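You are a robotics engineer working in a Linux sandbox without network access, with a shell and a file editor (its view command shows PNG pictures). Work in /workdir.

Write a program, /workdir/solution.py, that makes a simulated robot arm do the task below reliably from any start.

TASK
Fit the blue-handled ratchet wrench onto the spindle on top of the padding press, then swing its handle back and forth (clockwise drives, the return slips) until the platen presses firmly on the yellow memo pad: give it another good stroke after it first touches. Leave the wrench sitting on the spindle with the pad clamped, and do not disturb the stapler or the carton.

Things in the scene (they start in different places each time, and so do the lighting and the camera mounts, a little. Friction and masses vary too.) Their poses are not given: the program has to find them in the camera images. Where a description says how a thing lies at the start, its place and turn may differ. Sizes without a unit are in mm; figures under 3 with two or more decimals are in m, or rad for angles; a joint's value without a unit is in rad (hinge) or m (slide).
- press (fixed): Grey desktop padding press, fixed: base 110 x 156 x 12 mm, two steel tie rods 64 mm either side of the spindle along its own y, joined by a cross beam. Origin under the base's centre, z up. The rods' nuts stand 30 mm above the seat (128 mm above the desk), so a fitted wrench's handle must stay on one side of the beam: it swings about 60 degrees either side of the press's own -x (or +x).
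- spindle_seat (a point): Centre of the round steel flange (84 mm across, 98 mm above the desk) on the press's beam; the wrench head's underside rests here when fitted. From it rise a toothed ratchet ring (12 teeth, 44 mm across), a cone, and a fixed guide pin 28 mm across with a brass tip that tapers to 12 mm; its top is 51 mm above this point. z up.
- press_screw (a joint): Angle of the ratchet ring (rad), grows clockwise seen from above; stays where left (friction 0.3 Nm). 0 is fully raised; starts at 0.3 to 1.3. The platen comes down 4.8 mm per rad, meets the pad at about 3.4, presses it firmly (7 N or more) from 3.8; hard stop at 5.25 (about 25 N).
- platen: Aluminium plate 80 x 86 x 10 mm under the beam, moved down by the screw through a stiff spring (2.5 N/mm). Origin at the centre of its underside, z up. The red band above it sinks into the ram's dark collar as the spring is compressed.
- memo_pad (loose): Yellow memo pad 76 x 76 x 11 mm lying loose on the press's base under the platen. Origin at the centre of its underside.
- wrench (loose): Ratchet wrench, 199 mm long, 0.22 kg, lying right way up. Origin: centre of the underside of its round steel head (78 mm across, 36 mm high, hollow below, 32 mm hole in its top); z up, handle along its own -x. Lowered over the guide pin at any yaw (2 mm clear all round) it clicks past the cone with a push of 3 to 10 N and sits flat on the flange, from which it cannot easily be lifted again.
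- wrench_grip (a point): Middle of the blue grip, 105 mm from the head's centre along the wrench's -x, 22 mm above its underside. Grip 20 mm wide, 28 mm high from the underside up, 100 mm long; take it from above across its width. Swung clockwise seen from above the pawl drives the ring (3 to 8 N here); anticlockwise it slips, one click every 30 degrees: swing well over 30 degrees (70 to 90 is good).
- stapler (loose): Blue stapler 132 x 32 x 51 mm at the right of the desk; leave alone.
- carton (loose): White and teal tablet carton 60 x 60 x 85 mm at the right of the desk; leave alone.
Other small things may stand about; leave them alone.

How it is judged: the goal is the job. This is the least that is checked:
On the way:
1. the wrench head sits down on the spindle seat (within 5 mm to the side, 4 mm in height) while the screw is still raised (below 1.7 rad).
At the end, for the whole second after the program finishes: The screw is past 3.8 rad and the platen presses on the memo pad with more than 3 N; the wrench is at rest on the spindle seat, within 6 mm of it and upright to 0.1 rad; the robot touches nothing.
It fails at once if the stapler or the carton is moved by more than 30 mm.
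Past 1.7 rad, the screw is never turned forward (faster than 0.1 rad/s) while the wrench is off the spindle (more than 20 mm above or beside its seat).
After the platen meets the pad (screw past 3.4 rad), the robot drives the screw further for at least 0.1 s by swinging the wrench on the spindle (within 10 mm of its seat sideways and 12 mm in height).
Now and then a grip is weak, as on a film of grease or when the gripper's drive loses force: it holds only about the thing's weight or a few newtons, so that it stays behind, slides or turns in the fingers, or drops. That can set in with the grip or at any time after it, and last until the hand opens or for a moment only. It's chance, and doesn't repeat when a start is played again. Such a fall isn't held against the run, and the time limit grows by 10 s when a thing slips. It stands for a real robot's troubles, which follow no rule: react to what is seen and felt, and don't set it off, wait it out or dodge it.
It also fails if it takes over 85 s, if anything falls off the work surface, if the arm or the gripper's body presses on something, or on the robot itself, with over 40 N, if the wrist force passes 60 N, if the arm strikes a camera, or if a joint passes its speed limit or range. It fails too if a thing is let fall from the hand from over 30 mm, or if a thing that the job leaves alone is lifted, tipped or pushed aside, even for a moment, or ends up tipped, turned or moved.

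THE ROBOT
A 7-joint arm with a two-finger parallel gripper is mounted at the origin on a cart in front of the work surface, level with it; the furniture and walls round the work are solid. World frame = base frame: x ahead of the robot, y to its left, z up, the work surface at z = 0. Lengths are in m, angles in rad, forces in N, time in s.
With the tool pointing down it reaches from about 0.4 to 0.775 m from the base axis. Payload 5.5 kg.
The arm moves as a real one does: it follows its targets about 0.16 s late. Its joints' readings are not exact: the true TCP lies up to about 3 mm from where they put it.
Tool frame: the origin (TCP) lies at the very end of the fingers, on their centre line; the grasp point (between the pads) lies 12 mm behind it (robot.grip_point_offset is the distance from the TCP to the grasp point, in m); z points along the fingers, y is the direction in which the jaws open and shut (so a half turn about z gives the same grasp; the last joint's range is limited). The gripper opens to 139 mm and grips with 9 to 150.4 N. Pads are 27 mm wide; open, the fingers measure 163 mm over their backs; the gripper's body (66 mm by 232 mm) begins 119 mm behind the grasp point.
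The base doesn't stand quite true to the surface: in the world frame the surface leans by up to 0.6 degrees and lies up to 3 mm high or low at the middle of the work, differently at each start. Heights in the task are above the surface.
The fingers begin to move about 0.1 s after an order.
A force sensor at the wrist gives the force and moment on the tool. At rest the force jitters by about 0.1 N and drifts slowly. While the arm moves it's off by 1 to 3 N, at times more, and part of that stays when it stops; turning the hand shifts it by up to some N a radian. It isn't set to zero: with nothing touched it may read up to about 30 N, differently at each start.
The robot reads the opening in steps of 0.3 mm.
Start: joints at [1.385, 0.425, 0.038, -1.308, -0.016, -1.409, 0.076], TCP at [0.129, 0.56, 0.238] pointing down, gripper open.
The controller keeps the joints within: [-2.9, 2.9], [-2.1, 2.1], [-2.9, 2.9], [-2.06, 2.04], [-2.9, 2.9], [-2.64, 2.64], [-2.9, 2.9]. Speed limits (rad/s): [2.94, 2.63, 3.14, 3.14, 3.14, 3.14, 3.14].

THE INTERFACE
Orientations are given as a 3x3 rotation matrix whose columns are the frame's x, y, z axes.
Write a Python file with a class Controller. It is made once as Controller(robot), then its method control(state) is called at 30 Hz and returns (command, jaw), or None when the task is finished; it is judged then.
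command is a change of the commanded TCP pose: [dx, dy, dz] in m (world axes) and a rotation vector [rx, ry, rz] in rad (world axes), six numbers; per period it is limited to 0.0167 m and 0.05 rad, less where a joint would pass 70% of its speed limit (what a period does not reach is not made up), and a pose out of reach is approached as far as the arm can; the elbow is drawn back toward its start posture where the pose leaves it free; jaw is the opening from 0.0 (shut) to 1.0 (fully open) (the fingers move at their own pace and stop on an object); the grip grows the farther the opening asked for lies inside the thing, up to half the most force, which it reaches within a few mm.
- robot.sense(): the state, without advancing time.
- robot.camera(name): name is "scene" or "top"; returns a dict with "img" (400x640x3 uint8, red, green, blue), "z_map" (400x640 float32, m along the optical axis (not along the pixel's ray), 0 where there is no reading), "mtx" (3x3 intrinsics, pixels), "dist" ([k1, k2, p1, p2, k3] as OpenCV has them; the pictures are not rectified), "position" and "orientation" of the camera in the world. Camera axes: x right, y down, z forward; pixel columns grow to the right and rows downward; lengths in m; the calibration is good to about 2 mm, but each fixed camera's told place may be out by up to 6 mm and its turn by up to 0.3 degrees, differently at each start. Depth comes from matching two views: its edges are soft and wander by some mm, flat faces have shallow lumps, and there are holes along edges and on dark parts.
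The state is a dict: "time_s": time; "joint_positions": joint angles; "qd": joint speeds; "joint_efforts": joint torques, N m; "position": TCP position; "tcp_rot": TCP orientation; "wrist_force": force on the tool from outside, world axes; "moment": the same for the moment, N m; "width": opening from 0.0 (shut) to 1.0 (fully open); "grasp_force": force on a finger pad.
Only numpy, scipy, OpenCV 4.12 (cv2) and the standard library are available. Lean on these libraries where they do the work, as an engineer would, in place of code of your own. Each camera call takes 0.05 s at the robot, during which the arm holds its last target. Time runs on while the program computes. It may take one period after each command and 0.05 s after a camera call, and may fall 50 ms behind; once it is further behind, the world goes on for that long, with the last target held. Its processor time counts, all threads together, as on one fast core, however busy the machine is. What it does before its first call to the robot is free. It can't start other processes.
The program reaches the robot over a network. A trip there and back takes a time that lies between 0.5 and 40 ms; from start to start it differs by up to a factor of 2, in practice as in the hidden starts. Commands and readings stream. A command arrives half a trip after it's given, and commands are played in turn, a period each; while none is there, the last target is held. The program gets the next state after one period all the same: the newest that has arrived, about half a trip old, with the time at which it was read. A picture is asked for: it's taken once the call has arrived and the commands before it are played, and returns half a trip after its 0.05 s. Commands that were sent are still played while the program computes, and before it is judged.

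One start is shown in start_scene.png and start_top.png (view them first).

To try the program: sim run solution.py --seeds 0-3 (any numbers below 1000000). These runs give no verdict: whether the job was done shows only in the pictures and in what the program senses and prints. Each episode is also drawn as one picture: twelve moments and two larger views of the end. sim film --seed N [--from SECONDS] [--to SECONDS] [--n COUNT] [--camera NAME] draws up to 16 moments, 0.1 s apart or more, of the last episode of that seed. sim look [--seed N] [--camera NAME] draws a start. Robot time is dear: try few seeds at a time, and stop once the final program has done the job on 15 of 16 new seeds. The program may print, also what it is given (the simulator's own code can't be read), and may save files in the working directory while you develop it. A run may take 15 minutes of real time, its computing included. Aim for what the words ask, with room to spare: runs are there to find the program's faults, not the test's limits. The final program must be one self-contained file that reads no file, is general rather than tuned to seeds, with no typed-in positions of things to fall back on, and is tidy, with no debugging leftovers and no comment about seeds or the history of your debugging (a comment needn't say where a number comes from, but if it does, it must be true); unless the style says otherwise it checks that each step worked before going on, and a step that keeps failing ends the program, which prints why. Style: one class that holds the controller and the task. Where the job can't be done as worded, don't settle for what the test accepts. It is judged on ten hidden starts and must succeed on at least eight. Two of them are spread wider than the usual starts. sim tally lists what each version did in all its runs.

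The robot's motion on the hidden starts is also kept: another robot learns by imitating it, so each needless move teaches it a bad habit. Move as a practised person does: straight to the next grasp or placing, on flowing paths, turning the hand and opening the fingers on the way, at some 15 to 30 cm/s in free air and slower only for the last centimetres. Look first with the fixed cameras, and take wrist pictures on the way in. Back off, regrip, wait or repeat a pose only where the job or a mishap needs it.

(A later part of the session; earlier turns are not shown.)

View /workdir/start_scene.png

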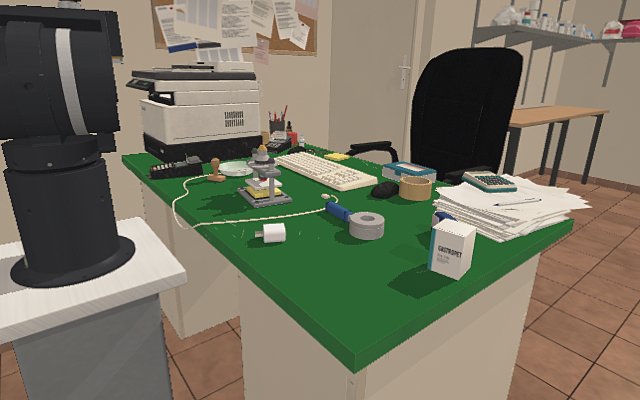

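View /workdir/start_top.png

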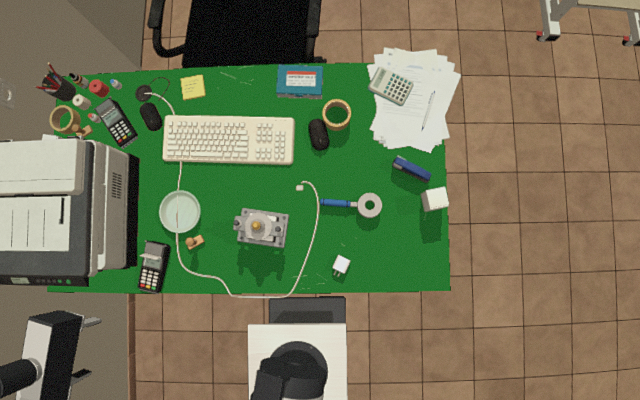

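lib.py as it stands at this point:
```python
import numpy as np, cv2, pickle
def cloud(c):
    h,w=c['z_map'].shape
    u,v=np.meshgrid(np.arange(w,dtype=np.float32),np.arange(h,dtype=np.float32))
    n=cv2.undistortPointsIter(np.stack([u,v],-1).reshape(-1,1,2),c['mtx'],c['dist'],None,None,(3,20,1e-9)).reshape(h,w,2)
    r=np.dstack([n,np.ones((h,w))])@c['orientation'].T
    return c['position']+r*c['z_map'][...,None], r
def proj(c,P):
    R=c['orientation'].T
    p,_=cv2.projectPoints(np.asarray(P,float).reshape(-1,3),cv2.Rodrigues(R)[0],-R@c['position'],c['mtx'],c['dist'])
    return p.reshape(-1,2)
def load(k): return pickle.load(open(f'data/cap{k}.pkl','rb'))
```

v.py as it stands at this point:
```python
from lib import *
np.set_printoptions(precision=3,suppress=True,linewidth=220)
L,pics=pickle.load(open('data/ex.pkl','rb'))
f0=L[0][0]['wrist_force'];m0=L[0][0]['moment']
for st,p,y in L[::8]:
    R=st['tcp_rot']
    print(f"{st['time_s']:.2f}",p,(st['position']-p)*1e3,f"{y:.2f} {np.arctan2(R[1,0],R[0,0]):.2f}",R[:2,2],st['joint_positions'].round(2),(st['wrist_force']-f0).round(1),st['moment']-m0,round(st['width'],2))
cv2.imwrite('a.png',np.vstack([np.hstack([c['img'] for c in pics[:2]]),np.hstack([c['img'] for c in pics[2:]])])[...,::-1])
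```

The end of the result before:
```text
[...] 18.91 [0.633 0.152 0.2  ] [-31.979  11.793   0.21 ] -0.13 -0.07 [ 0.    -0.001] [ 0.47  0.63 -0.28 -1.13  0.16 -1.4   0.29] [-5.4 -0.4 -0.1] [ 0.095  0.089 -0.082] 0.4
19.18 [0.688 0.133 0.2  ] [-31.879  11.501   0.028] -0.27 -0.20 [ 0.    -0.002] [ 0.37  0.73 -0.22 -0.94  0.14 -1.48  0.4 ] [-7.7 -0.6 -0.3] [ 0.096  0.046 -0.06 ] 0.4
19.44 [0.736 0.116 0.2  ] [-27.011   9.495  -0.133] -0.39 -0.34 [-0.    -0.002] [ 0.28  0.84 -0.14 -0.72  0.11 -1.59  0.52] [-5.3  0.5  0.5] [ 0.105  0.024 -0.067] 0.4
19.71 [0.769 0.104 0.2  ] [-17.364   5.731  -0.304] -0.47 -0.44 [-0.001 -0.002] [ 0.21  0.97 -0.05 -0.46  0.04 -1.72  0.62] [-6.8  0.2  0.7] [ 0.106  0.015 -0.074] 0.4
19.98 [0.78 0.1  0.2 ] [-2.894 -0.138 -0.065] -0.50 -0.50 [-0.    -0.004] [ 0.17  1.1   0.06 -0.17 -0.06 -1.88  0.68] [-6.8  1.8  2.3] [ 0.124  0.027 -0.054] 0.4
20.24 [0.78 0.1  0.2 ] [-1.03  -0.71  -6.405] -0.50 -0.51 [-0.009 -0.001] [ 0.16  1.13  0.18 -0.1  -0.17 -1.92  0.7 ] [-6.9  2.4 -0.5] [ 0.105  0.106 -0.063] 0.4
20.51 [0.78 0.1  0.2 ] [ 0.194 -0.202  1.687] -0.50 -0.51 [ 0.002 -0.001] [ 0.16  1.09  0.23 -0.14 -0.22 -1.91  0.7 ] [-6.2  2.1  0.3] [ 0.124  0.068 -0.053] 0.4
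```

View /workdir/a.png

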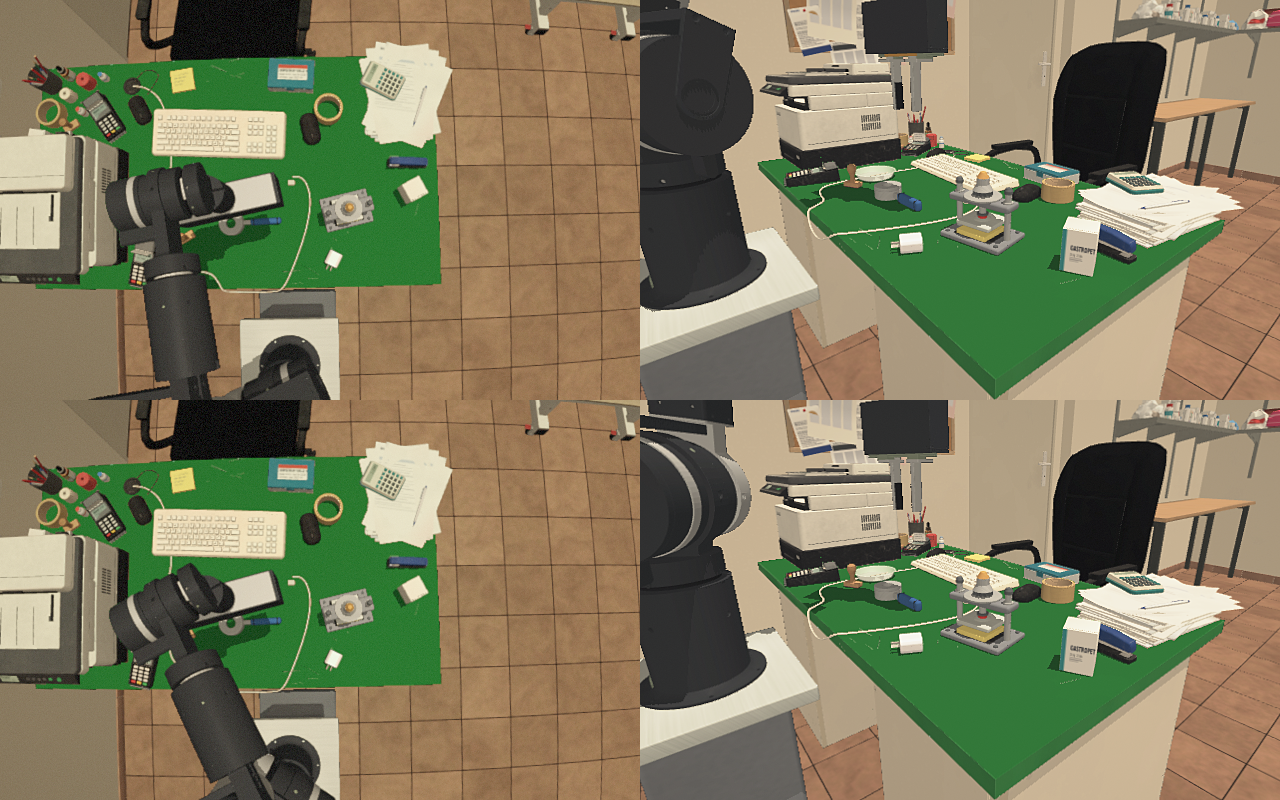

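```bash
cd /workdir; cat > v.py <<'E'
from lib import *
ims=[]
for k in range(6):
    d=load(k); c=d['cams'][1]; P,_=cloud(c)
    m=(P[...,2]>.13)&(P[...,2]<.16)&(P[...,0]>.35)&(P[...,0]<.7)&(abs(P[...,1])<.35)&(c['z_map']>0)
    v,u=np.nonzero(m); u=int(np.median(u)); v=int(np.median(v))
    im=c['img'][v-12:v+70,u-40:u+40]
    ims.append(cv2.resize(im,None,fx=7,fy=7,interpolation=cv2.INTER_NEAREST))
    if k in(1,4):
        print(im[8:20,40].tolist()); print(im[35:58,40].tolist())
cv2.imwrite('a.png',np.vstack([np.hstack(ims[:3]),np.hstack(ims[3:])])[...,::-1])
for k in range(6):
    c=load(k)['cams'][0]; h=cv2.cvtColor(c['img'],cv2.COLOR_RGB2HSV)
    m=((h[...,0]>100)&(h[...,0]<125)&(h[...,1]>100)&(h[...,2]>50)).astype(np.uint8)
    n,l,s,ce=cv2.connectedComponentsWithStats(m)
    print([(s[i,4],ce[i].round(),np.median(h[l==i],0)) for i in range(1,n) if s[i,4]>60])
E
python3 v.py
```

View /workdir/a.png

```text
[[222, 165, 95], [220, 163, 96], [221, 164, 95], [221, 166, 96], [225, 170, 97], [228, 166, 95], [172, 143, 107], [138, 137, 130], [143, 138, 127], [144, 138, 126], [143, 137, 126], [141, 135, 126]]
[[205, 196, 178], [205, 194, 178], [137, 132, 121], [120, 117, 108], [97, 95, 91], [98, 95, 92], [97, 94, 91], [105, 101, 95], [147, 140, 128], [142, 137, 126], [141, 135, 124], [143, 136, 125], [145, 138, 127], [120, 117, 109], [58, 62, 61], [76, 76, 73], [133, 58, 55], [186, 44, 41], [166, 75, 68], [135, 146, 130], [141, 139, 124], [143, 138, 124], [129, 125, 111]]
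[[226, 176, 102], [228, 180, 102], [228, 178, 100], [182, 154, 121], [119, 115, 117], [133, 126, 122], [133, 125, 121], [132, 124, 119], [155, 146, 141], [208, 193, 188], [200, 186, 181], [202, 189, 182]]
[[119, 113, 109], [114, 108, 105], [61, 69, 61], [80, 70, 62], [154, 51, 42], [153, 91, 83], [173, 168, 158], [170, 159, 149], [151, 141, 131], [191, 176, 166], [188, 174, 163], [191, 176, 166], [158, 147, 139], [142, 132, 110], [170, 150, 80], [167, 149, 84], [176, 157, 90], [185, 163, 94], [181, 161, 92], [176, 155, 86], [25, 32, 29], [80, 81, 76], [218, 215, 204]]
[(np.int32(271), array([396., 164.]), array([111., 120., 128.])), (np.int32(166), array([231., 202.]), array([106., 147., 154.]))]
[(np.int32(189), array([413., 161.]), array([110., 110., 123.])), (np.int32(160), array([265., 221.]), array([105. , 134. , 145.5]))]
[(np.int32(260), array([404., 175.]), array([111., 118., 124.])), (np.int32(171), array([355., 222.]), array([106., 143., 150.]))]
[(np.int32(250), array([409., 168.]), array([111., 117., 122.])), (np.int32(160), array([332., 183.]), array([107. , 145. , 130.5]))]
[(np.int32(268), array([413., 172.]), array([111., 118., 142.])), (np.int32(178), array([376., 200.]), array([104. , 141.5, 170. ]))]
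[(np.int32(227), array([393., 170.]), array([111., 111., 140.])), (np.int32(152), array([227., 187.]), array([106., 139., 168.]))]
```

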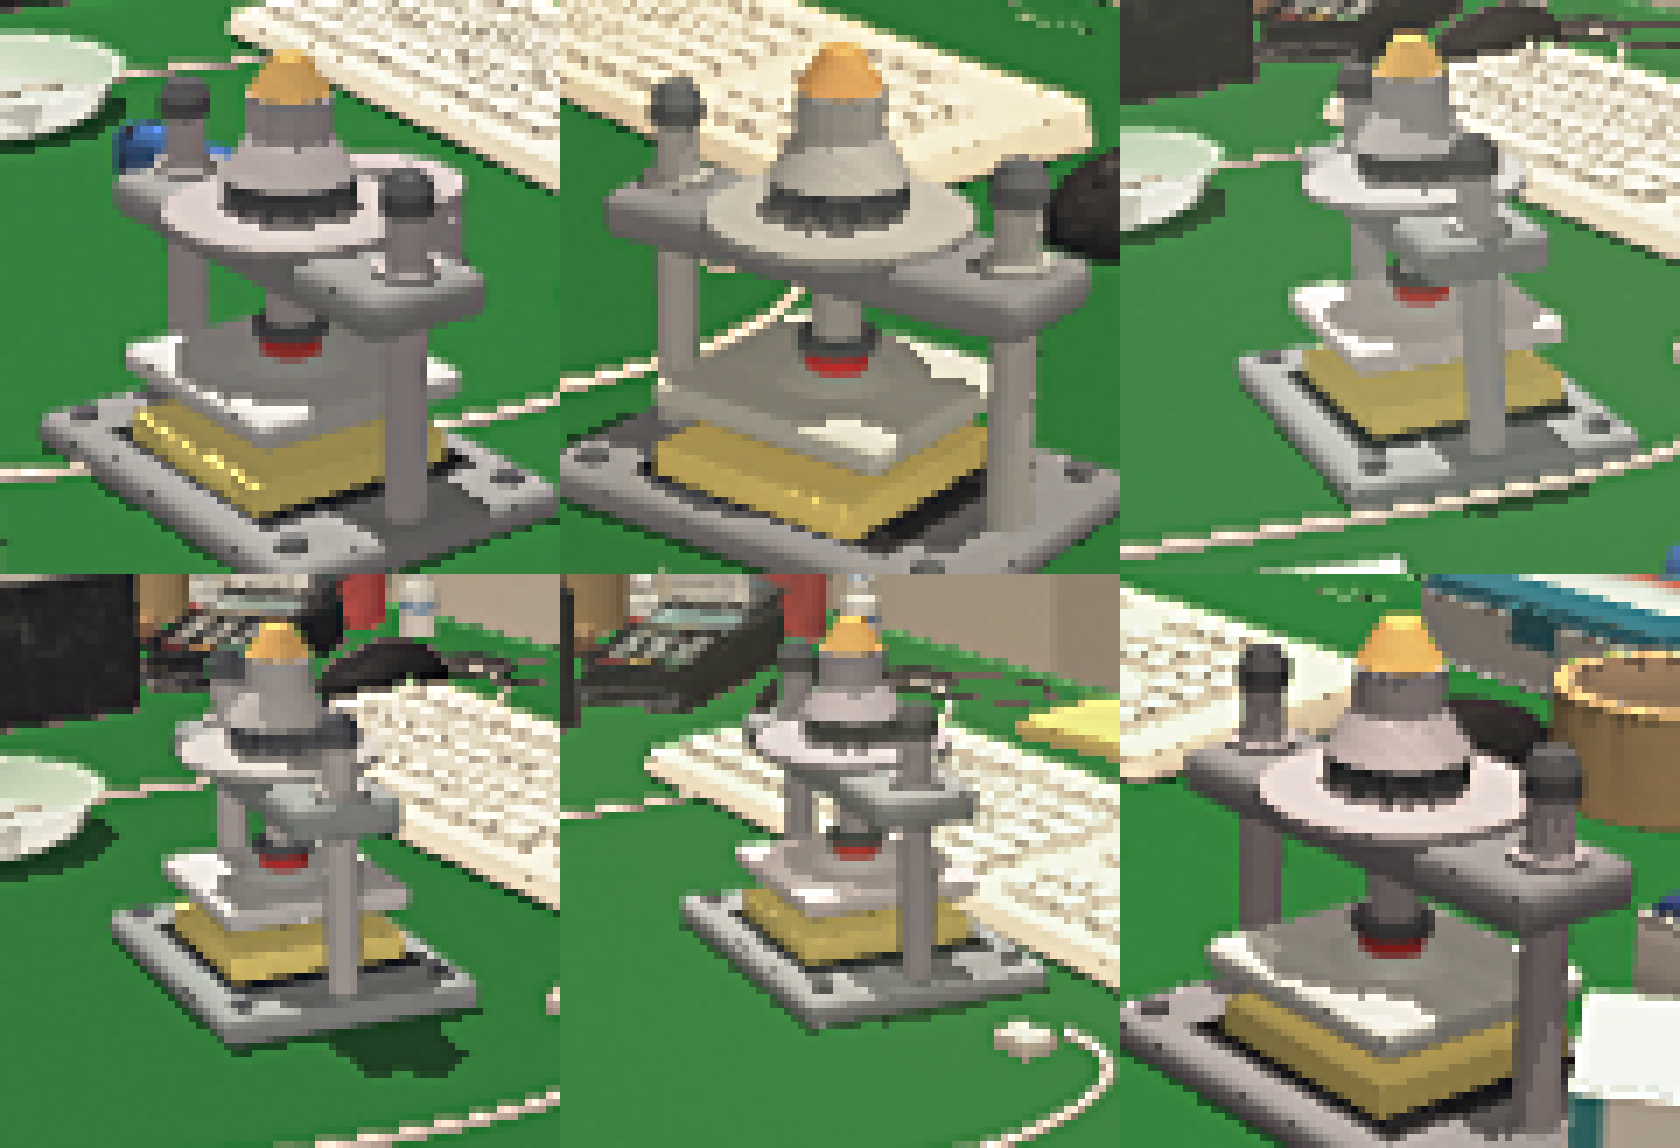

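```bash
cd /workdir; cat > solution.py <<'E'
"""Fit the ratchet wrench on the padding press and pump it until the memo pad is clamped."""
import cv2
import numpy as np
from scipy.interpolate import BPoly
from scipy.optimize import least_squares
from scipy.spatial.transform import Rotation

DT = 1 / 30
UP = np.array([0.0, 0.0, 1.0])
FULL_OPENING = 0.139

SEAT_Z, PIN_TOP_Z = 0.098, 0.149
HEAD_RADIUS, HEAD_HEIGHT = 0.039, 0.036
GRIP_MIDDLE, GRIP_WIDTH, GRIP_HEIGHT = 0.105, 0.020, 0.028
HOLD_AT = 0.095
HOLD_Z = 0.007
HOVER_Z = PIN_TOP_Z + 0.014
HALF_SWING = np.radians(39)
SPEED, TURN_RATE, ACCEL = 0.28, 1.35, 0.7
CELL = 0.01


def heading(angle):
    return np.array([np.cos(angle), np.sin(angle), 0.0])


def bearing(v):
    return np.arctan2(v[1], v[0])


def wrap(angle):
    return (angle + np.pi) % (2 * np.pi) - np.pi


def long_axis(xy):
    """Direction and length of an evenly filled, elongated patch."""
    spread, axes = np.linalg.eigh(np.cov(xy[:, :2].T))
    return bearing(axes[:, 1]), np.sqrt(12 * spread[1])


def blobs(mask, min_area):
    count, labels, stats, _ = cv2.connectedComponentsWithStats(mask.astype(np.uint8))
    return [labels == i for i in range(1, count) if stats[i, cv2.CC_STAT_AREA] >= min_area]


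def box_distance(*excess):
    """Signed distance to a box, from how far a point lies outside each pair of faces."""
    excess = np.array(excess)
    return np.linalg.norm(np.maximum(excess, 0), axis=0) + np.minimum(excess.max(0), 0)


class Failure(Exception):
    pass


class Controller:
    def __init__(self, robot):
        self.robot = robot
        self.state = robot.sense()
        self.jaw = 1.0
        self.rays, self.mounts = {}, {}
        self.survey()
        self.task = self.run()

    def control(self, state):
        self.state = state
        try:
            return next(self.task), self.jaw
        except StopIteration:
            return None
        except Failure as why:
            print(f"Stopped: {why}")
            return None

    # ---------------------------------------------------------------- seeing

    def picture(self, name):
        shot = self.robot.camera(name)
        if name not in self.rays:
            rows, cols = shot["z_map"].shape
            pixels = np.mgrid[:cols, :rows].T.astype(np.float32)
            flat = cv2.undistortPoints(pixels.reshape(-1, 1, 2), shot["mtx"], shot["dist"])
            self.rays[name] = np.dstack([flat.reshape(rows, cols, 2), np.ones((rows, cols), np.float32)])
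            self.mounts[name] = (shot["position"], shot["orientation"])
        return shot

    def view(self, name, shot):
        eye, turn = self.mounts[name]
        rays = cv2.transform(self.rays[name], turn)
        depth = np.where(shot["z_map"] > 0, shot["z_map"], np.float32("nan"))
        return {"eye": eye, "rays": rays, "points": eye.astype(np.float32) + rays * depth[..., None],
                "rgb": shot["img"], "hsv": cv2.cvtColor(shot["img"], cv2.COLOR_RGB2HSV)}

    @staticmethod
    def at_height(view, mask, z):
        rays = view["rays"][mask]
        return view["eye"] + rays * ((z - view["eye"][2]) / rays[:, 2:])

    @staticmethod
    def desk_plane(view, middle):
        points, hue = view["points"][::2, ::2], view["hsv"][::2, ::2, 0].astype(int)
        low = (np.abs(points[..., 2]) < 0.025) & (np.abs(points[..., :2] - middle[:2]) < (0.26, 0.42)).all(-1)
        bare = low & (np.abs(hue - np.bincount(hue[low]).argmax()) < 8)
        points = points[cv2.erode(bare.astype(np.uint8), np.ones((3, 3))) > 0] - middle
        terms = np.c_[points[:, :2], np.ones(len(points))]
        keep = np.ones(len(points), bool)
        for _ in range(3):
            plane = np.linalg.lstsq(terms[keep], points[keep, 2], rcond=None)[0]
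            miss = terms @ plane - points[:, 2]
            keep = np.abs(miss) < 2.5 * miss[keep].std()
        return plane

    def survey(self):
        shots = {name: self.picture(name) for name in ("top", "scene")}
        middle = np.array([0.55, 0.0, 0.0])
        planes = {name: self.desk_plane(self.view(name, shot), middle) for name, shot in shots.items()}
        lean = lambda plane: Rotation.from_rotvec([plane[1], -plane[0], 0]).as_matrix()
        desk = np.mean(list(planes.values()), axis=0) * (0.9, 0.9, 0.4)
        self.desk_turn = lean(desk)
        self.desk_origin = middle + desk[2] * UP - self.desk_turn @ middle
        for name, plane in planes.items():
            eye, turn = self.mounts[name]
            height = (lean(plane).T @ (eye - middle - plane[2] * UP))[2]
            self.mounts[name] = (np.r_[self.to_desk(eye)[:2], height], lean(plane).T @ turn)
        self.find_press(self.view("top", shots["top"]))
        gap = self.fit_press(self.view("scene", shots["scene"])) - self.spindle
        self.gap = gap.copy()
        gap[2] = 0
        self.spindle = self.spindle + gap / 2
        for name, shift in (("top", gap / 2), ("scene", -gap / 2)):
            self.mounts[name] = (self.mounts[name][0] + shift, self.mounts[name][1])
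        self.first_top = self.view("top", shots["top"])
        self.first_scene = self.view("scene", shots["scene"])
        self.pos = self.tcp
        self.rot = self.state["tcp_rot"]
        self.yaw = bearing(self.rot[:, 0])
        self.map_obstacles(self.first_top)

    def find_press(self, view):
        points = view["points"]
        hue, saturation, _ = cv2.split(view["hsv"])
        tall = (np.abs(points[..., 2] - PIN_TOP_Z + 0.01) < 0.025) & (np.hypot(points[..., 0], points[..., 1]) < 0.9)
        tall = cv2.morphologyEx(tall.astype(np.uint8), cv2.MORPH_CLOSE, np.ones((3, 3))) > 0
        for tip in blobs(tall & (hue > 8) & (hue < 32) & (saturation > 85), 15):
            centre = self.at_height(view, tip, PIN_TOP_Z - 0.010).mean(0)
            near = np.hypot(*(points[..., :2] - centre[:2]).transpose(2, 0, 1)) < 0.095
            beam = points[near & (points[..., 2] > SEAT_Z - 0.02)]
            if len(beam) < 300:
                continue
            along, length = long_axis(beam)
            if 0.11 < length < 0.18 and np.linalg.norm(beam.mean(0)[:2] - centre[:2]) < 0.015:
                self.spindle = centre * (1, 1, 0)
                self.press_yaw = wrap(2 * along - np.pi) / 2
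                return
        raise Failure("the press is not in sight")

    def fit_press(self, view):
        points = view["points"]
        near = np.hypot(*(points[..., :2] - self.spindle[:2]).transpose(2, 0, 1)) < 0.1
        points = points[near & (points[..., 2] > 0.055) & (points[..., 2] < PIN_TOP_Z + 0.005)]
        turn = Rotation.from_rotvec(self.press_yaw * UP).as_matrix()

        def distance(centre):
            x, y, z = ((points - np.r_[centre, 0]) @ turn).T
            r = np.hypot(x, y)
            spindle = np.interp(z - SEAT_Z, [0.009, 0.022, 0.035, 0.051], [0.022, 0.014, 0.014, 0.006])
            return np.min([box_distance(r - spindle, np.abs(z - 0.1235) - 0.0255),
                           box_distance(r - 0.042, np.abs(z - 0.096) - 0.002),
                           box_distance(np.abs(x) - 0.02, np.abs(y) - 0.077, np.abs(z - 0.087) - 0.007),
                           box_distance(np.hypot(x, np.abs(y) - 0.064) - 0.0065, z - 0.128),
                           box_distance(r - 0.007, z - SEAT_Z)], axis=0)

        fit = least_squares(distance, self.spindle[:2], loss="soft_l1", f_scale=0.004, diff_step=1e-3, x_scale=0.01)
        fit = least_squares(distance, fit.x, loss="cauchy", f_scale=0.002, diff_step=1e-3, x_scale=0.01)
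        return np.r_[fit.x, 0]

    def find_wrench(self, view):
        """The head's centre and the direction from the grip to the head."""
        points = view["points"]
        hue, saturation, value = cv2.split(view["hsv"])
        blue = (hue > 95) & (hue < 125) & (saturation > 70) & (value > 35)
        in_reach = (np.hypot(points[..., 0], points[..., 1]) < 0.85) & (np.abs(points[..., 2]) < 0.07)
        in_reach = cv2.morphologyEx(in_reach.astype(np.uint8), cv2.MORPH_CLOSE, np.ones((5, 5))) > 0
        best, found = 0.011, None
        for blob in blobs(blue & in_reach, 70):
            grip = self.at_height(view, blob, GRIP_HEIGHT * 0.6)
            along, length = long_axis(grip)
            if not 0.07 < length < 0.125:
                continue
            grip = grip.mean(0) * (1, 1, 0)
            near = points[np.hypot(*(points[..., :2] - grip[:2]).transpose(2, 0, 1)) < 0.18]
            for yaw in (along, along + np.pi):
                guess = (grip + GRIP_MIDDLE * heading(yaw))[:2]
                patch = near[np.hypot(*(near[:, :2] - guess).T) < 0.052]
                if len(patch) < 300:
                    continue

                def misfit(centre):
                    r = np.hypot(*(patch[:, :2] - centre).T)
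                    return np.interp(r, [0.008, 0.02, 0.033, 0.045], [0.008, HEAD_HEIGHT, HEAD_HEIGHT, 0]) - patch[:, 2]

                fit = least_squares(misfit, guess, loss="soft_l1", f_scale=0.005, x_scale=0.01)
                error = np.abs(fit.fun).mean()
                if error < best and np.linalg.norm(fit.x - guess) < 0.015:
                    head = np.r_[fit.x, 0]
                    best, found = error, (head, bearing(head - grip))
                    self.dbg = (error, np.linalg.norm(head - grip), wrap(bearing(head - grip) - yaw), length)
        return found

    def fit_head(self, view, guess):
        """Centre of the held head's underside as the side camera sees it."""
        points = view["points"]
        offset = points - (guess + HEAD_HEIGHT / 2 * UP).astype(np.float32)
        near = (np.hypot(offset[..., 0], offset[..., 1]) < HEAD_RADIUS + 0.018) & (np.abs(offset[..., 2]) < 0.03)
        points = points[near & (points[..., 2] > PIN_TOP_Z + 0.003)]
        if len(points) < 100:
            return None

        def distance(centre):
            x, y, z = (points - centre).T
            return box_distance(np.hypot(x, y) - HEAD_RADIUS, np.abs(z - HEAD_HEIGHT / 2) - HEAD_HEIGHT / 2)

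        fit = least_squares(distance, guess, loss="soft_l1", f_scale=0.004, x_scale=0.01)
        fit = least_squares(distance, fit.x, loss="cauchy", f_scale=0.002, x_scale=0.01)
        return fit.x

    def map_obstacles(self, view):
        points = view["points"].reshape(-1, 3)
        points = points[(points[:, 2] > 0.02) & (points[:, 2] < 0.45) & (np.hypot(points[:, 0], points[:, 1]) > 0.25)]
        own = np.abs((points - self.pos) @ self.rot)
        points = points[(own[:, 0] > 0.06) | (own[:, 1] > 0.135)]
        self.heights = np.zeros((200, 200), np.float32)
        np.maximum.at(self.heights, self.cells(points), points[:, 2])
        self.heights = cv2.dilate(self.heights, cv2.getStructuringElement(cv2.MORPH_ELLIPSE, (5, 5)))

    @staticmethod
    def cells(points):
        index = np.clip(points[..., :2] / CELL + 100, 0, 199).astype(int)
        return index[..., 0], index[..., 1]

    # ---------------------------------------------------------------- feeling

    def to_desk(self, point):
        return self.desk_turn.T @ (point - self.desk_origin)

    @property
    def tcp(self):
        return self.to_desk(self.state["position"])

    @property
    def hand_yaw(self):
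        return self.yaw + wrap(bearing(self.state["tcp_rot"][:, 0]) - self.yaw)

    @property
    def force(self):
        return self.state["wrist_force"]

    @property
    def opening(self):
        return self.state["width"] * FULL_OPENING

    # ---------------------------------------------------------------- moving

    def step(self, pos, yaw):
        rot = self.desk_turn @ np.c_[heading(yaw), heading(yaw - np.pi / 2), -UP]
        turn = Rotation.from_matrix(rot @ self.rot.T).as_rotvec()
        turn *= min(1, 0.049 / max(np.linalg.norm(turn), 1e-9))
        command = np.r_[self.desk_turn @ (pos - self.pos), turn]
        self.pos, self.yaw, self.rot = np.array(pos), yaw, Rotation.from_rotvec(turn).as_matrix() @ self.rot
        return command

    def hold(self, seconds):
        for _ in range(round(seconds / DT)):
            yield self.step(self.pos, self.yaw)

    @staticmethod
    def curve(*poses):
        return BPoly(np.array(poses, float)[:, None], [0, 1])(np.linspace(0, 1, 120))

    @staticmethod
    def timed(path, speed=SPEED):
        """Poses one period apart along a path of (x, y, z, yaw), from rest to rest."""
        steps = np.diff(path, axis=0)
        travel, turn = np.linalg.norm(steps[:, :3], axis=1), np.abs(steps[:, 3])
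        length = np.hypot(travel, turn * 0.15) + 1e-9
        cap = length / np.maximum.reduce([travel / speed, turn / TURN_RATE, length / 0.4])
        v = np.r_[0, np.minimum(cap[1:], cap[:-1]), 0]
        s = np.r_[0, np.cumsum(length)]
        v = np.sqrt((v ** 2 + 2 * ACCEL * np.abs(s[:, None] - s)).min(1))
        t = np.r_[0, np.cumsum(2 * length / (v[1:] + v[:-1]))]
        ticks = np.linspace(0, t[-1], int(t[-1] / DT) + 2)[1:]
        return np.stack([np.interp(ticks, t, column) for column in path.T], axis=1)

    def follow(self, path, speed=SPEED):
        for pose in self.timed(path, speed):
            yield self.step(pose[:3], pose[3])

    def intrusion(self, path, outline):
        """How far the points of an outline, given in the hand's frame, dip into the obstacles."""
        cos, sin = np.cos(path[:, 3:]), np.sin(path[:, 3:])
        x, y, z = outline.T
        points = path[:, None, :3] + np.stack([cos * x - sin * y, sin * x + cos * y, z + 0 * cos], axis=-1)
        return np.maximum(self.heights[self.cells(points)] + 0.01 - points[..., 2], 0)

    # ---------------------------------------------------------------- the task

    def choose_side(self, grip, wrench_yaw):
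        """Direction of the handle in mid swing, and the hand's yaw for taking the wrench."""
        options = []
        for middle in (self.press_yaw, self.press_yaw + np.pi):
            reach = [np.linalg.norm(self.spindle + HOLD_AT * heading(middle + a)) for a in (-HALF_SWING, 0, HALF_SWING)]
            yaw = bearing(grip) + wrap(wrench_yaw + np.pi - (middle - self.press_yaw) - bearing(grip) - 0.1) + 0.1
            strain = max(0, 0.41 - min(reach), max(reach) - 0.74)
            twist = max(0, abs(yaw - bearing(grip) - 0.1) - 2.7)
            options.append((100 * strain + 5 * twist + abs(yaw - self.press_yaw) + abs(yaw - self.yaw) / 2, middle, yaw))
        return min(options)[1:]

    def run(self):
        head, wrench_yaw = self.find_wrench(self.first_top)
        grip = head - HOLD_AT * heading(wrench_yaw) + HOLD_Z * UP
        self.middle, yaw = self.choose_side(grip, wrench_yaw)
        ahead = np.round(np.cos(yaw - wrench_yaw))
        print('wrench', head, wrench_yaw, 'press', self.spindle, self.press_yaw, 'gap', self.gap, 'mid', self.middle, yaw)
        hand = np.array([(x, y, 0.125) for x in (-0.033, 0.033) for y in np.linspace(-0.116, 0.116, 9)]
                        + [(0, y, 0) for y in (-0.04, 0, 0.04)])
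        options = []
        start = np.r_[self.pos, self.yaw]
        for pull in (0, 0.05, 0.1, 0.15):
            for rise in (0.12, 0.18, 0.24, 0.3):
                via = (2 * self.pos + grip) / 3
                via = max(np.hypot(*via[:2]), 0.5) * heading(bearing(via)) - pull * heading(0) + self.pos[2] * UP
                path = self.curve(start, np.r_[via, (2 * self.yaw + yaw) / 3], np.r_[grip + rise * UP, yaw],
                                  np.r_[grip + rise * 0.7 * UP, yaw], np.r_[grip + 0.05 * UP, yaw], np.r_[grip, yaw])
                away = np.hypot(*(path[:, :2] - grip[:2]).T) > 0.006
                options.append((10 * self.intrusion(path[away], hand).sum() + pull + rise, pull, rise, path))
        best = min(options, key=lambda o: o[0]); path = best[-1]; print(best[:3])
        self.jaw = 0.062 / FULL_OPENING
        self.phase = 'approach'
        yield from self.follow(path, np.clip(0.06 + 3 * (path[1:, 2] - grip[2]), 0, SPEED))
        yield from self.hold(0.1)
        self.phase = 'grip'
        self.jaw = 0
        yield from self.hold(0.8)
        self.phase = 'carry'
        camera = bearing(self.mounts["scene"][0] - self.spindle)
        angles = self.middle + np.linspace(HALF_SWING, -HALF_SWING, 27)
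        angle = next(a for a in angles if abs(wrap(a - camera)) > 0.9)
        fit_yaw = self.press_yaw + angle - self.middle
        hover = self.spindle + HOLD_AT * heading(angle) + (HOVER_Z + HOLD_Z) * UP
        start = np.r_[self.pos, self.yaw]
        load = np.array([(ahead * HOLD_AT + HEAD_RADIUS * np.cos(a), HEAD_RADIUS * np.sin(a), -HOLD_Z) for a in np.arange(8) * np.pi / 4]
                        + [(ahead * x, 0, -HOLD_Z) for x in (-0.06, -0.03, 0, 0.03)])
        options = []
        for lift in (0.08, 0.14, 0.2):
            for over in (0.01, 0.04, 0.08):
                path = self.curve(start, start + (0, 0, 0.05, 0), start + (0, 0, lift, 0),
                                  np.r_[(self.pos[:2] + hover[:2]) / 2, hover[2] + over, (self.yaw + fit_yaw) / 2],
                                  np.r_[hover + over * UP, fit_yaw], np.r_[hover, fit_yaw])
                away = path[:, 2] > 0.06
                options.append((10 * self.intrusion(path[away], np.r_[hand, load]).sum() + lift + over, lift, over, path))
        best = min(options, key=lambda o: o[0]); path = best[-1]; print(best[:3])
        yield from self.follow(path, np.clip(0.08 + 3 * (path[1:, 2] - grip[2]), 0, SPEED))
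        yield from self.hold(0.25)
        self.phase = 'look'
        guess = self.tcp - HOLD_AT * heading(angle) - HOLD_Z * UP
        for _ in range(2):
            seen = self.fit_head(self.view("scene", self.picture("scene")), guess)
            print('seen-guess', (seen - guess) * 1e3)
        shift = (guess - seen) * (1, 1, 0)
        self.phase = 'lower'
        start = np.r_[self.pos, self.yaw]
        yield from self.follow(self.curve(start, start + np.r_[shift, 0], start + np.r_[shift - 0.032 * UP, 0]), 0.1)
        yield from self.hold(0.2)
        zero = self.force.copy()
        self.phase = 'insert'
        for _ in range(150):
            f = self.force - zero
            side = f * (1, 1, 0); n = np.linalg.norm(side)
            v = side * max(0, n - 1.5) / max(n, 1e-9) * 0.002 - UP * np.clip((14 - f[2]) * 0.0015, -0.01, 0.02)
            yield self.step(self.pos + v * DT, self.yaw)
            if self.pos[2] < SEAT_Z + HOLD_Z - 0.004: break
        print('seated z', self.tcp[2] - SEAT_Z - HOLD_Z, f)
        self.phase = 'unload'
        for _ in range(15):
            f = self.force - zero
            yield self.step(self.pos + np.clip(f * 0.002, -0.01, 0.01) * DT, self.yaw)
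        centre = self.pos - HOLD_AT * heading(angle)
        self.picture("scene")
        for stroke in range(9):
            self.phase = f'swing{stroke}'
            goal = self.middle + HALF_SWING * (1 if stroke % 2 else -1)
            arc = np.linspace(angle, goal, 40)
            for a in self.timed(np.c_[HOLD_AT * np.cos(arc), HOLD_AT * np.sin(arc), 0 * arc, arc], 0.08)[:, 3]:
                f = self.force - zero
                n = np.linalg.norm(f)
                centre = centre + f * max(0, n - 4) / n * 0.0015 * DT
                yield self.step(centre + HOLD_AT * heading(a), self.press_yaw + a - self.middle)
                angle = a
                if abs(self.state["moment"][2] - 0) > 3: break
            if stroke % 2 == 0:
                yield from self.hold(0.2)
                self.picture("scene")
                if stroke == 6: break
        self.phase = 'leave'
        self.jaw = 0.05 / FULL_OPENING
        yield from self.hold(0.5)
        start = np.r_[self.pos, self.yaw]
        yield from self.follow(self.curve(start, start + (0, 0, 0.07, 0)))
E
cat > devtail.py <<'E'

import pickle as _pk, os as _os
_Base = Controller
class _Rob:
    def __init__(s, r, o): s.r = r; s.o = o; s.grip_point_offset = r.grip_point_offset
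    def sense(s): return s.r.sense()
    def camera(s, n):
        c = s.r.camera(n); s.o._pics.append((n, len(s.o._log), c)); return c
class Controller(_Base):
    def __init__(s, robot):
        s._log = []; s._pics = []; s._st0 = robot.sense()
        super().__init__(_Rob(robot, s))
    def control(s, st):
        out = None
        try:
            out = super().control(st)
            g = s.task; names = []
            while g is not None and hasattr(g, 'gi_code'):
                names.append(g.gi_code.co_name); g = g.gi_yieldfrom
            if hasattr(s,'pos'): s._log.append(dict(st, cmd=s.pos.copy(), yaw=s.yaw, tcp=s.tcp, hy=s.hand_yaw, jaw=s.jaw, phase=getattr(s, 'phase', '/'.join(names[1:])), x=getattr(s,'_x',None)))
        finally:
            if out is None:
                fn = 'data/r%04d.pkl' % (abs(int(s._st0['wrist_force'][0] * 1e5)) % 10000)
                keep = {k: v for k, v in s.__dict__.items() if isinstance(v, (float, int, np.ndarray, np.floating)) or k == 'mounts'}
                _pk.dump(dict(log=s._log, pics=s._pics, st0=s._st0, vars=keep), open(fn, 'wb')); print('LOG', fn)
        return out
E
cat > off.py <<'E'
from lib import *
import solution as S, time
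np.set_printoptions(precision=4,suppress=True,linewidth=200)
class R:
    def __init__(s,d,i): s.d=d; s.i=i
    def sense(s): return s.d['st']
    def camera(s,n): return s.d['cams'][2*s.i+(n=='scene')]
for k in range(6):
  for i in range(3):
    t=time.time(); c=S.Controller(R(load(k),i)); t1=time.time()
    w=c.find_wrench(c.first_top); t2=time.time()
    S.PIN_TOP_Z,old=0.002,S.PIN_TOP_Z
    h=c.fit_head(c.first_scene,w[0]); S.PIN_TOP_Z=old
    print(k,c.spindle[:2],round(c.press_yaw,3),c.gap*1e3,w[0][:2],round(w[1],3),np.array(c.dbg),None if h is None else (h-w[0])*1e3,round(t1-t,2),round(t2-t1,2))
  next(c.task)
E
python3 off.py
```

```text
0 [ 0.4173 -0.0736] 0.03 [-1.4494  8.422   0.    ] [0.5611 0.0951] -1.36 [0.0057 0.1095 0.0097 0.0943] None 0.13 0.04
0 [ 0.4177 -0.0732] 0.033 [-3.3285  9.0187  0.    ] [0.5603 0.0967] -1.369 [0.0055 0.1083 0.0025 0.0942] None 0.14 0.04
0 [ 0.4173 -0.0737] 0.033 [-1.8015  8.8746  0.    ] [0.5605 0.0961] -1.364 [0.0054 0.1085 0.0079 0.0942] None 0.14 0.05
wrench [0.5605 0.0961 0.    ] -1.363646690110698 press [ 0.4173 -0.0737  0.    ] 0.03273568213408251 gap [-0.0018  0.0089  0.    ] mid 0.03273568213408251 1.7779459634790946
(np.float64(0.3787833054652472), 0, 0.12)
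1 [ 0.4992 -0.1873] 0.198 [ 5.0417 -7.398   0.    ] [0.4658 0.1841] 1.595 [ 0.0052  0.1122 -0.016   0.0944] [-0.2498 -1.7397 -3.2343] 0.14 0.03
1 [ 0.4993 -0.1871] 0.175 [ 4.6975 -6.0713  0.    ] [0.4649 0.1839] 1.603 [ 0.0045  0.1119 -0.0087  0.0944] [-0.05   -2.0733 -2.8568] 0.15 0.04
1 [ 0.4989 -0.1875] 0.178 [ 5.7277 -6.5441  0.    ] [0.4636 0.1829] 1.61 [ 0.0049  0.1109 -0.004   0.0948] [ 0.5553  0.915  -3.1805] 0.14 0.03
wrench [0.4636 0.1829 0.    ] 1.6097915229278386 press [ 0.4989 -0.1875  0.    ] 0.17793402313876094 gap [ 0.0057 -0.0065  0.    ] mid 3.319526676728554 1.6097915229278388
(np.float64(1.111417896096724), 0, 0.12)
2 [0.4871 0.0161] -0.277 [-3.0229 -5.884   0.    ] [ 0.6015 -0.2102] -0.124 [0.0057 0.1133 0.0003 0.0955] [-4.225  -0.0851 -1.0516] 0.13 0.04
2 [0.4864 0.0158] -0.302 [ 0.0882 -7.2555  0.    ] [ 0.5995 -0.2103] -0.124 [0.0065 0.1122 0.0073 0.0962] [-2.3511  0.4084  0.5891] 0.13 0.04
2 [0.4873 0.0154] -0.27 [-1.5282 -7.142   0.    ] [ 0.6017 -0.2116] -0.129 [0.0056 0.1137 0.0006 0.0955] [-4.447   1.7119 -0.1124] 0.12 0.03
wrench [ 0.6017 -0.2116  0.    ] -0.12905571321073417 press [0.4873 0.0154 0.    ] -0.2703048918317985 gap [-0.0015 -0.0071  0.    ] mid 2.8712877617579946 -0.12905571321073436
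(np.float64(0.18), 0, 0.18)
3 [0.5375 0.1145] -0.241 [-5.8569  0.6573  0.    ] [ 0.5296 -0.2234] -2.226 [0.0046 0.1092 0.0134 0.0939] [-1.1403 -1.0584 -0.3918] 0.13 0.03
3 [0.538  0.1148] -0.233 [-6.0765  0.9616  0.    ] [ 0.5297 -0.2232] -2.227 [0.0048 0.1088 0.0078 0.0951] [-0.5152 -1.5535 -0.7197] 0.12 0.03
3 [0.5379 0.1145] -0.239 [-6.8685  2.5865  0.    ] [ 0.5283 -0.2225] -2.242 [ 0.0052  0.1101 -0.0012  0.0942] [ 0.8743 -3.0828 -1.9192] 0.12 0.03
wrench [ 0.5283 -0.2225  0.    ] -2.242045589763302 press [0.5379 0.1145 0.    ] -0.2391976664573101 gap [-0.0069  0.0026  0.    ] mid -0.2391976664573101 0.8995470638264912
(np.float64(0.12), 0, 0.12)
4 [0.6121 0.1319] -0.243 [0.3404 4.5994 0.    ] [ 0.6587 -0.2337] 0.503 [0.0061 0.1111 0.0023 0.095 ] [ 1.6083 -3.193  -1.6808] 0.13 0.03
4 [0.6114 0.1321] -0.216 [-0.9004  5.0648  0.    ] [ 0.6582 -0.2333] 0.505 [0.0058 0.1112 0.004  0.095 ] [ 2.7772 -3.5992 -1.0349] 0.12 0.03
4 [0.6126 0.1318] -0.215 [0.5807 4.3614 0.    ] [ 0.6602 -0.2335] 0.501 [0.0059 0.1126 0.0038 0.0953] [-0.9179 -2.8376 -1.3505] 0.12 0.03
wrench [ 0.6602 -0.2335  0.    ] 0.5010991906062542 press [0.6126 0.1318 0.    ] -0.21457334686674767 gap [0.0006 0.0044 0.    ] mid 2.9270193067230457 0.5010991906062544
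(np.float64(1.0873123737592136), 0, 0.12)
5 [ 0.5461 -0.2492] -0.132 [1.8357 3.7391 0.    ] [0.4969 0.1907] -2.983 [ 0.0054  0.1066 -0.028   0.0948] [-7.6812 -5.0099 -1.9781] 0.15 0.04
5 [ 0.5456 -0.2486] -0.105 [1.8727 2.4843 0.    ] [0.4953 0.1893] -2.965 [ 0.0052  0.1081 -0.0095  0.0946] [-6.2205 -2.5124 -1.0322] 0.13 0.04
5 [ 0.546  -0.2493] -0.083 [1.6817 3.5517 0.    ] [0.4952 0.1893] -2.973 [ 0.0052  0.1079 -0.0205  0.0949] [-7.1459 -2.6439 -2.4892] 0.14 0.04
wrench [0.4952 0.1893 0.    ] -2.973290651284398 press [ 0.546  -0.2493  0.    ] -0.08313718206034215 gap [0.0017 0.0036 0.    ] mid -0.08313718206034215 0.16830200230539502
(np.float64(0.12), 0, 0.12)
```

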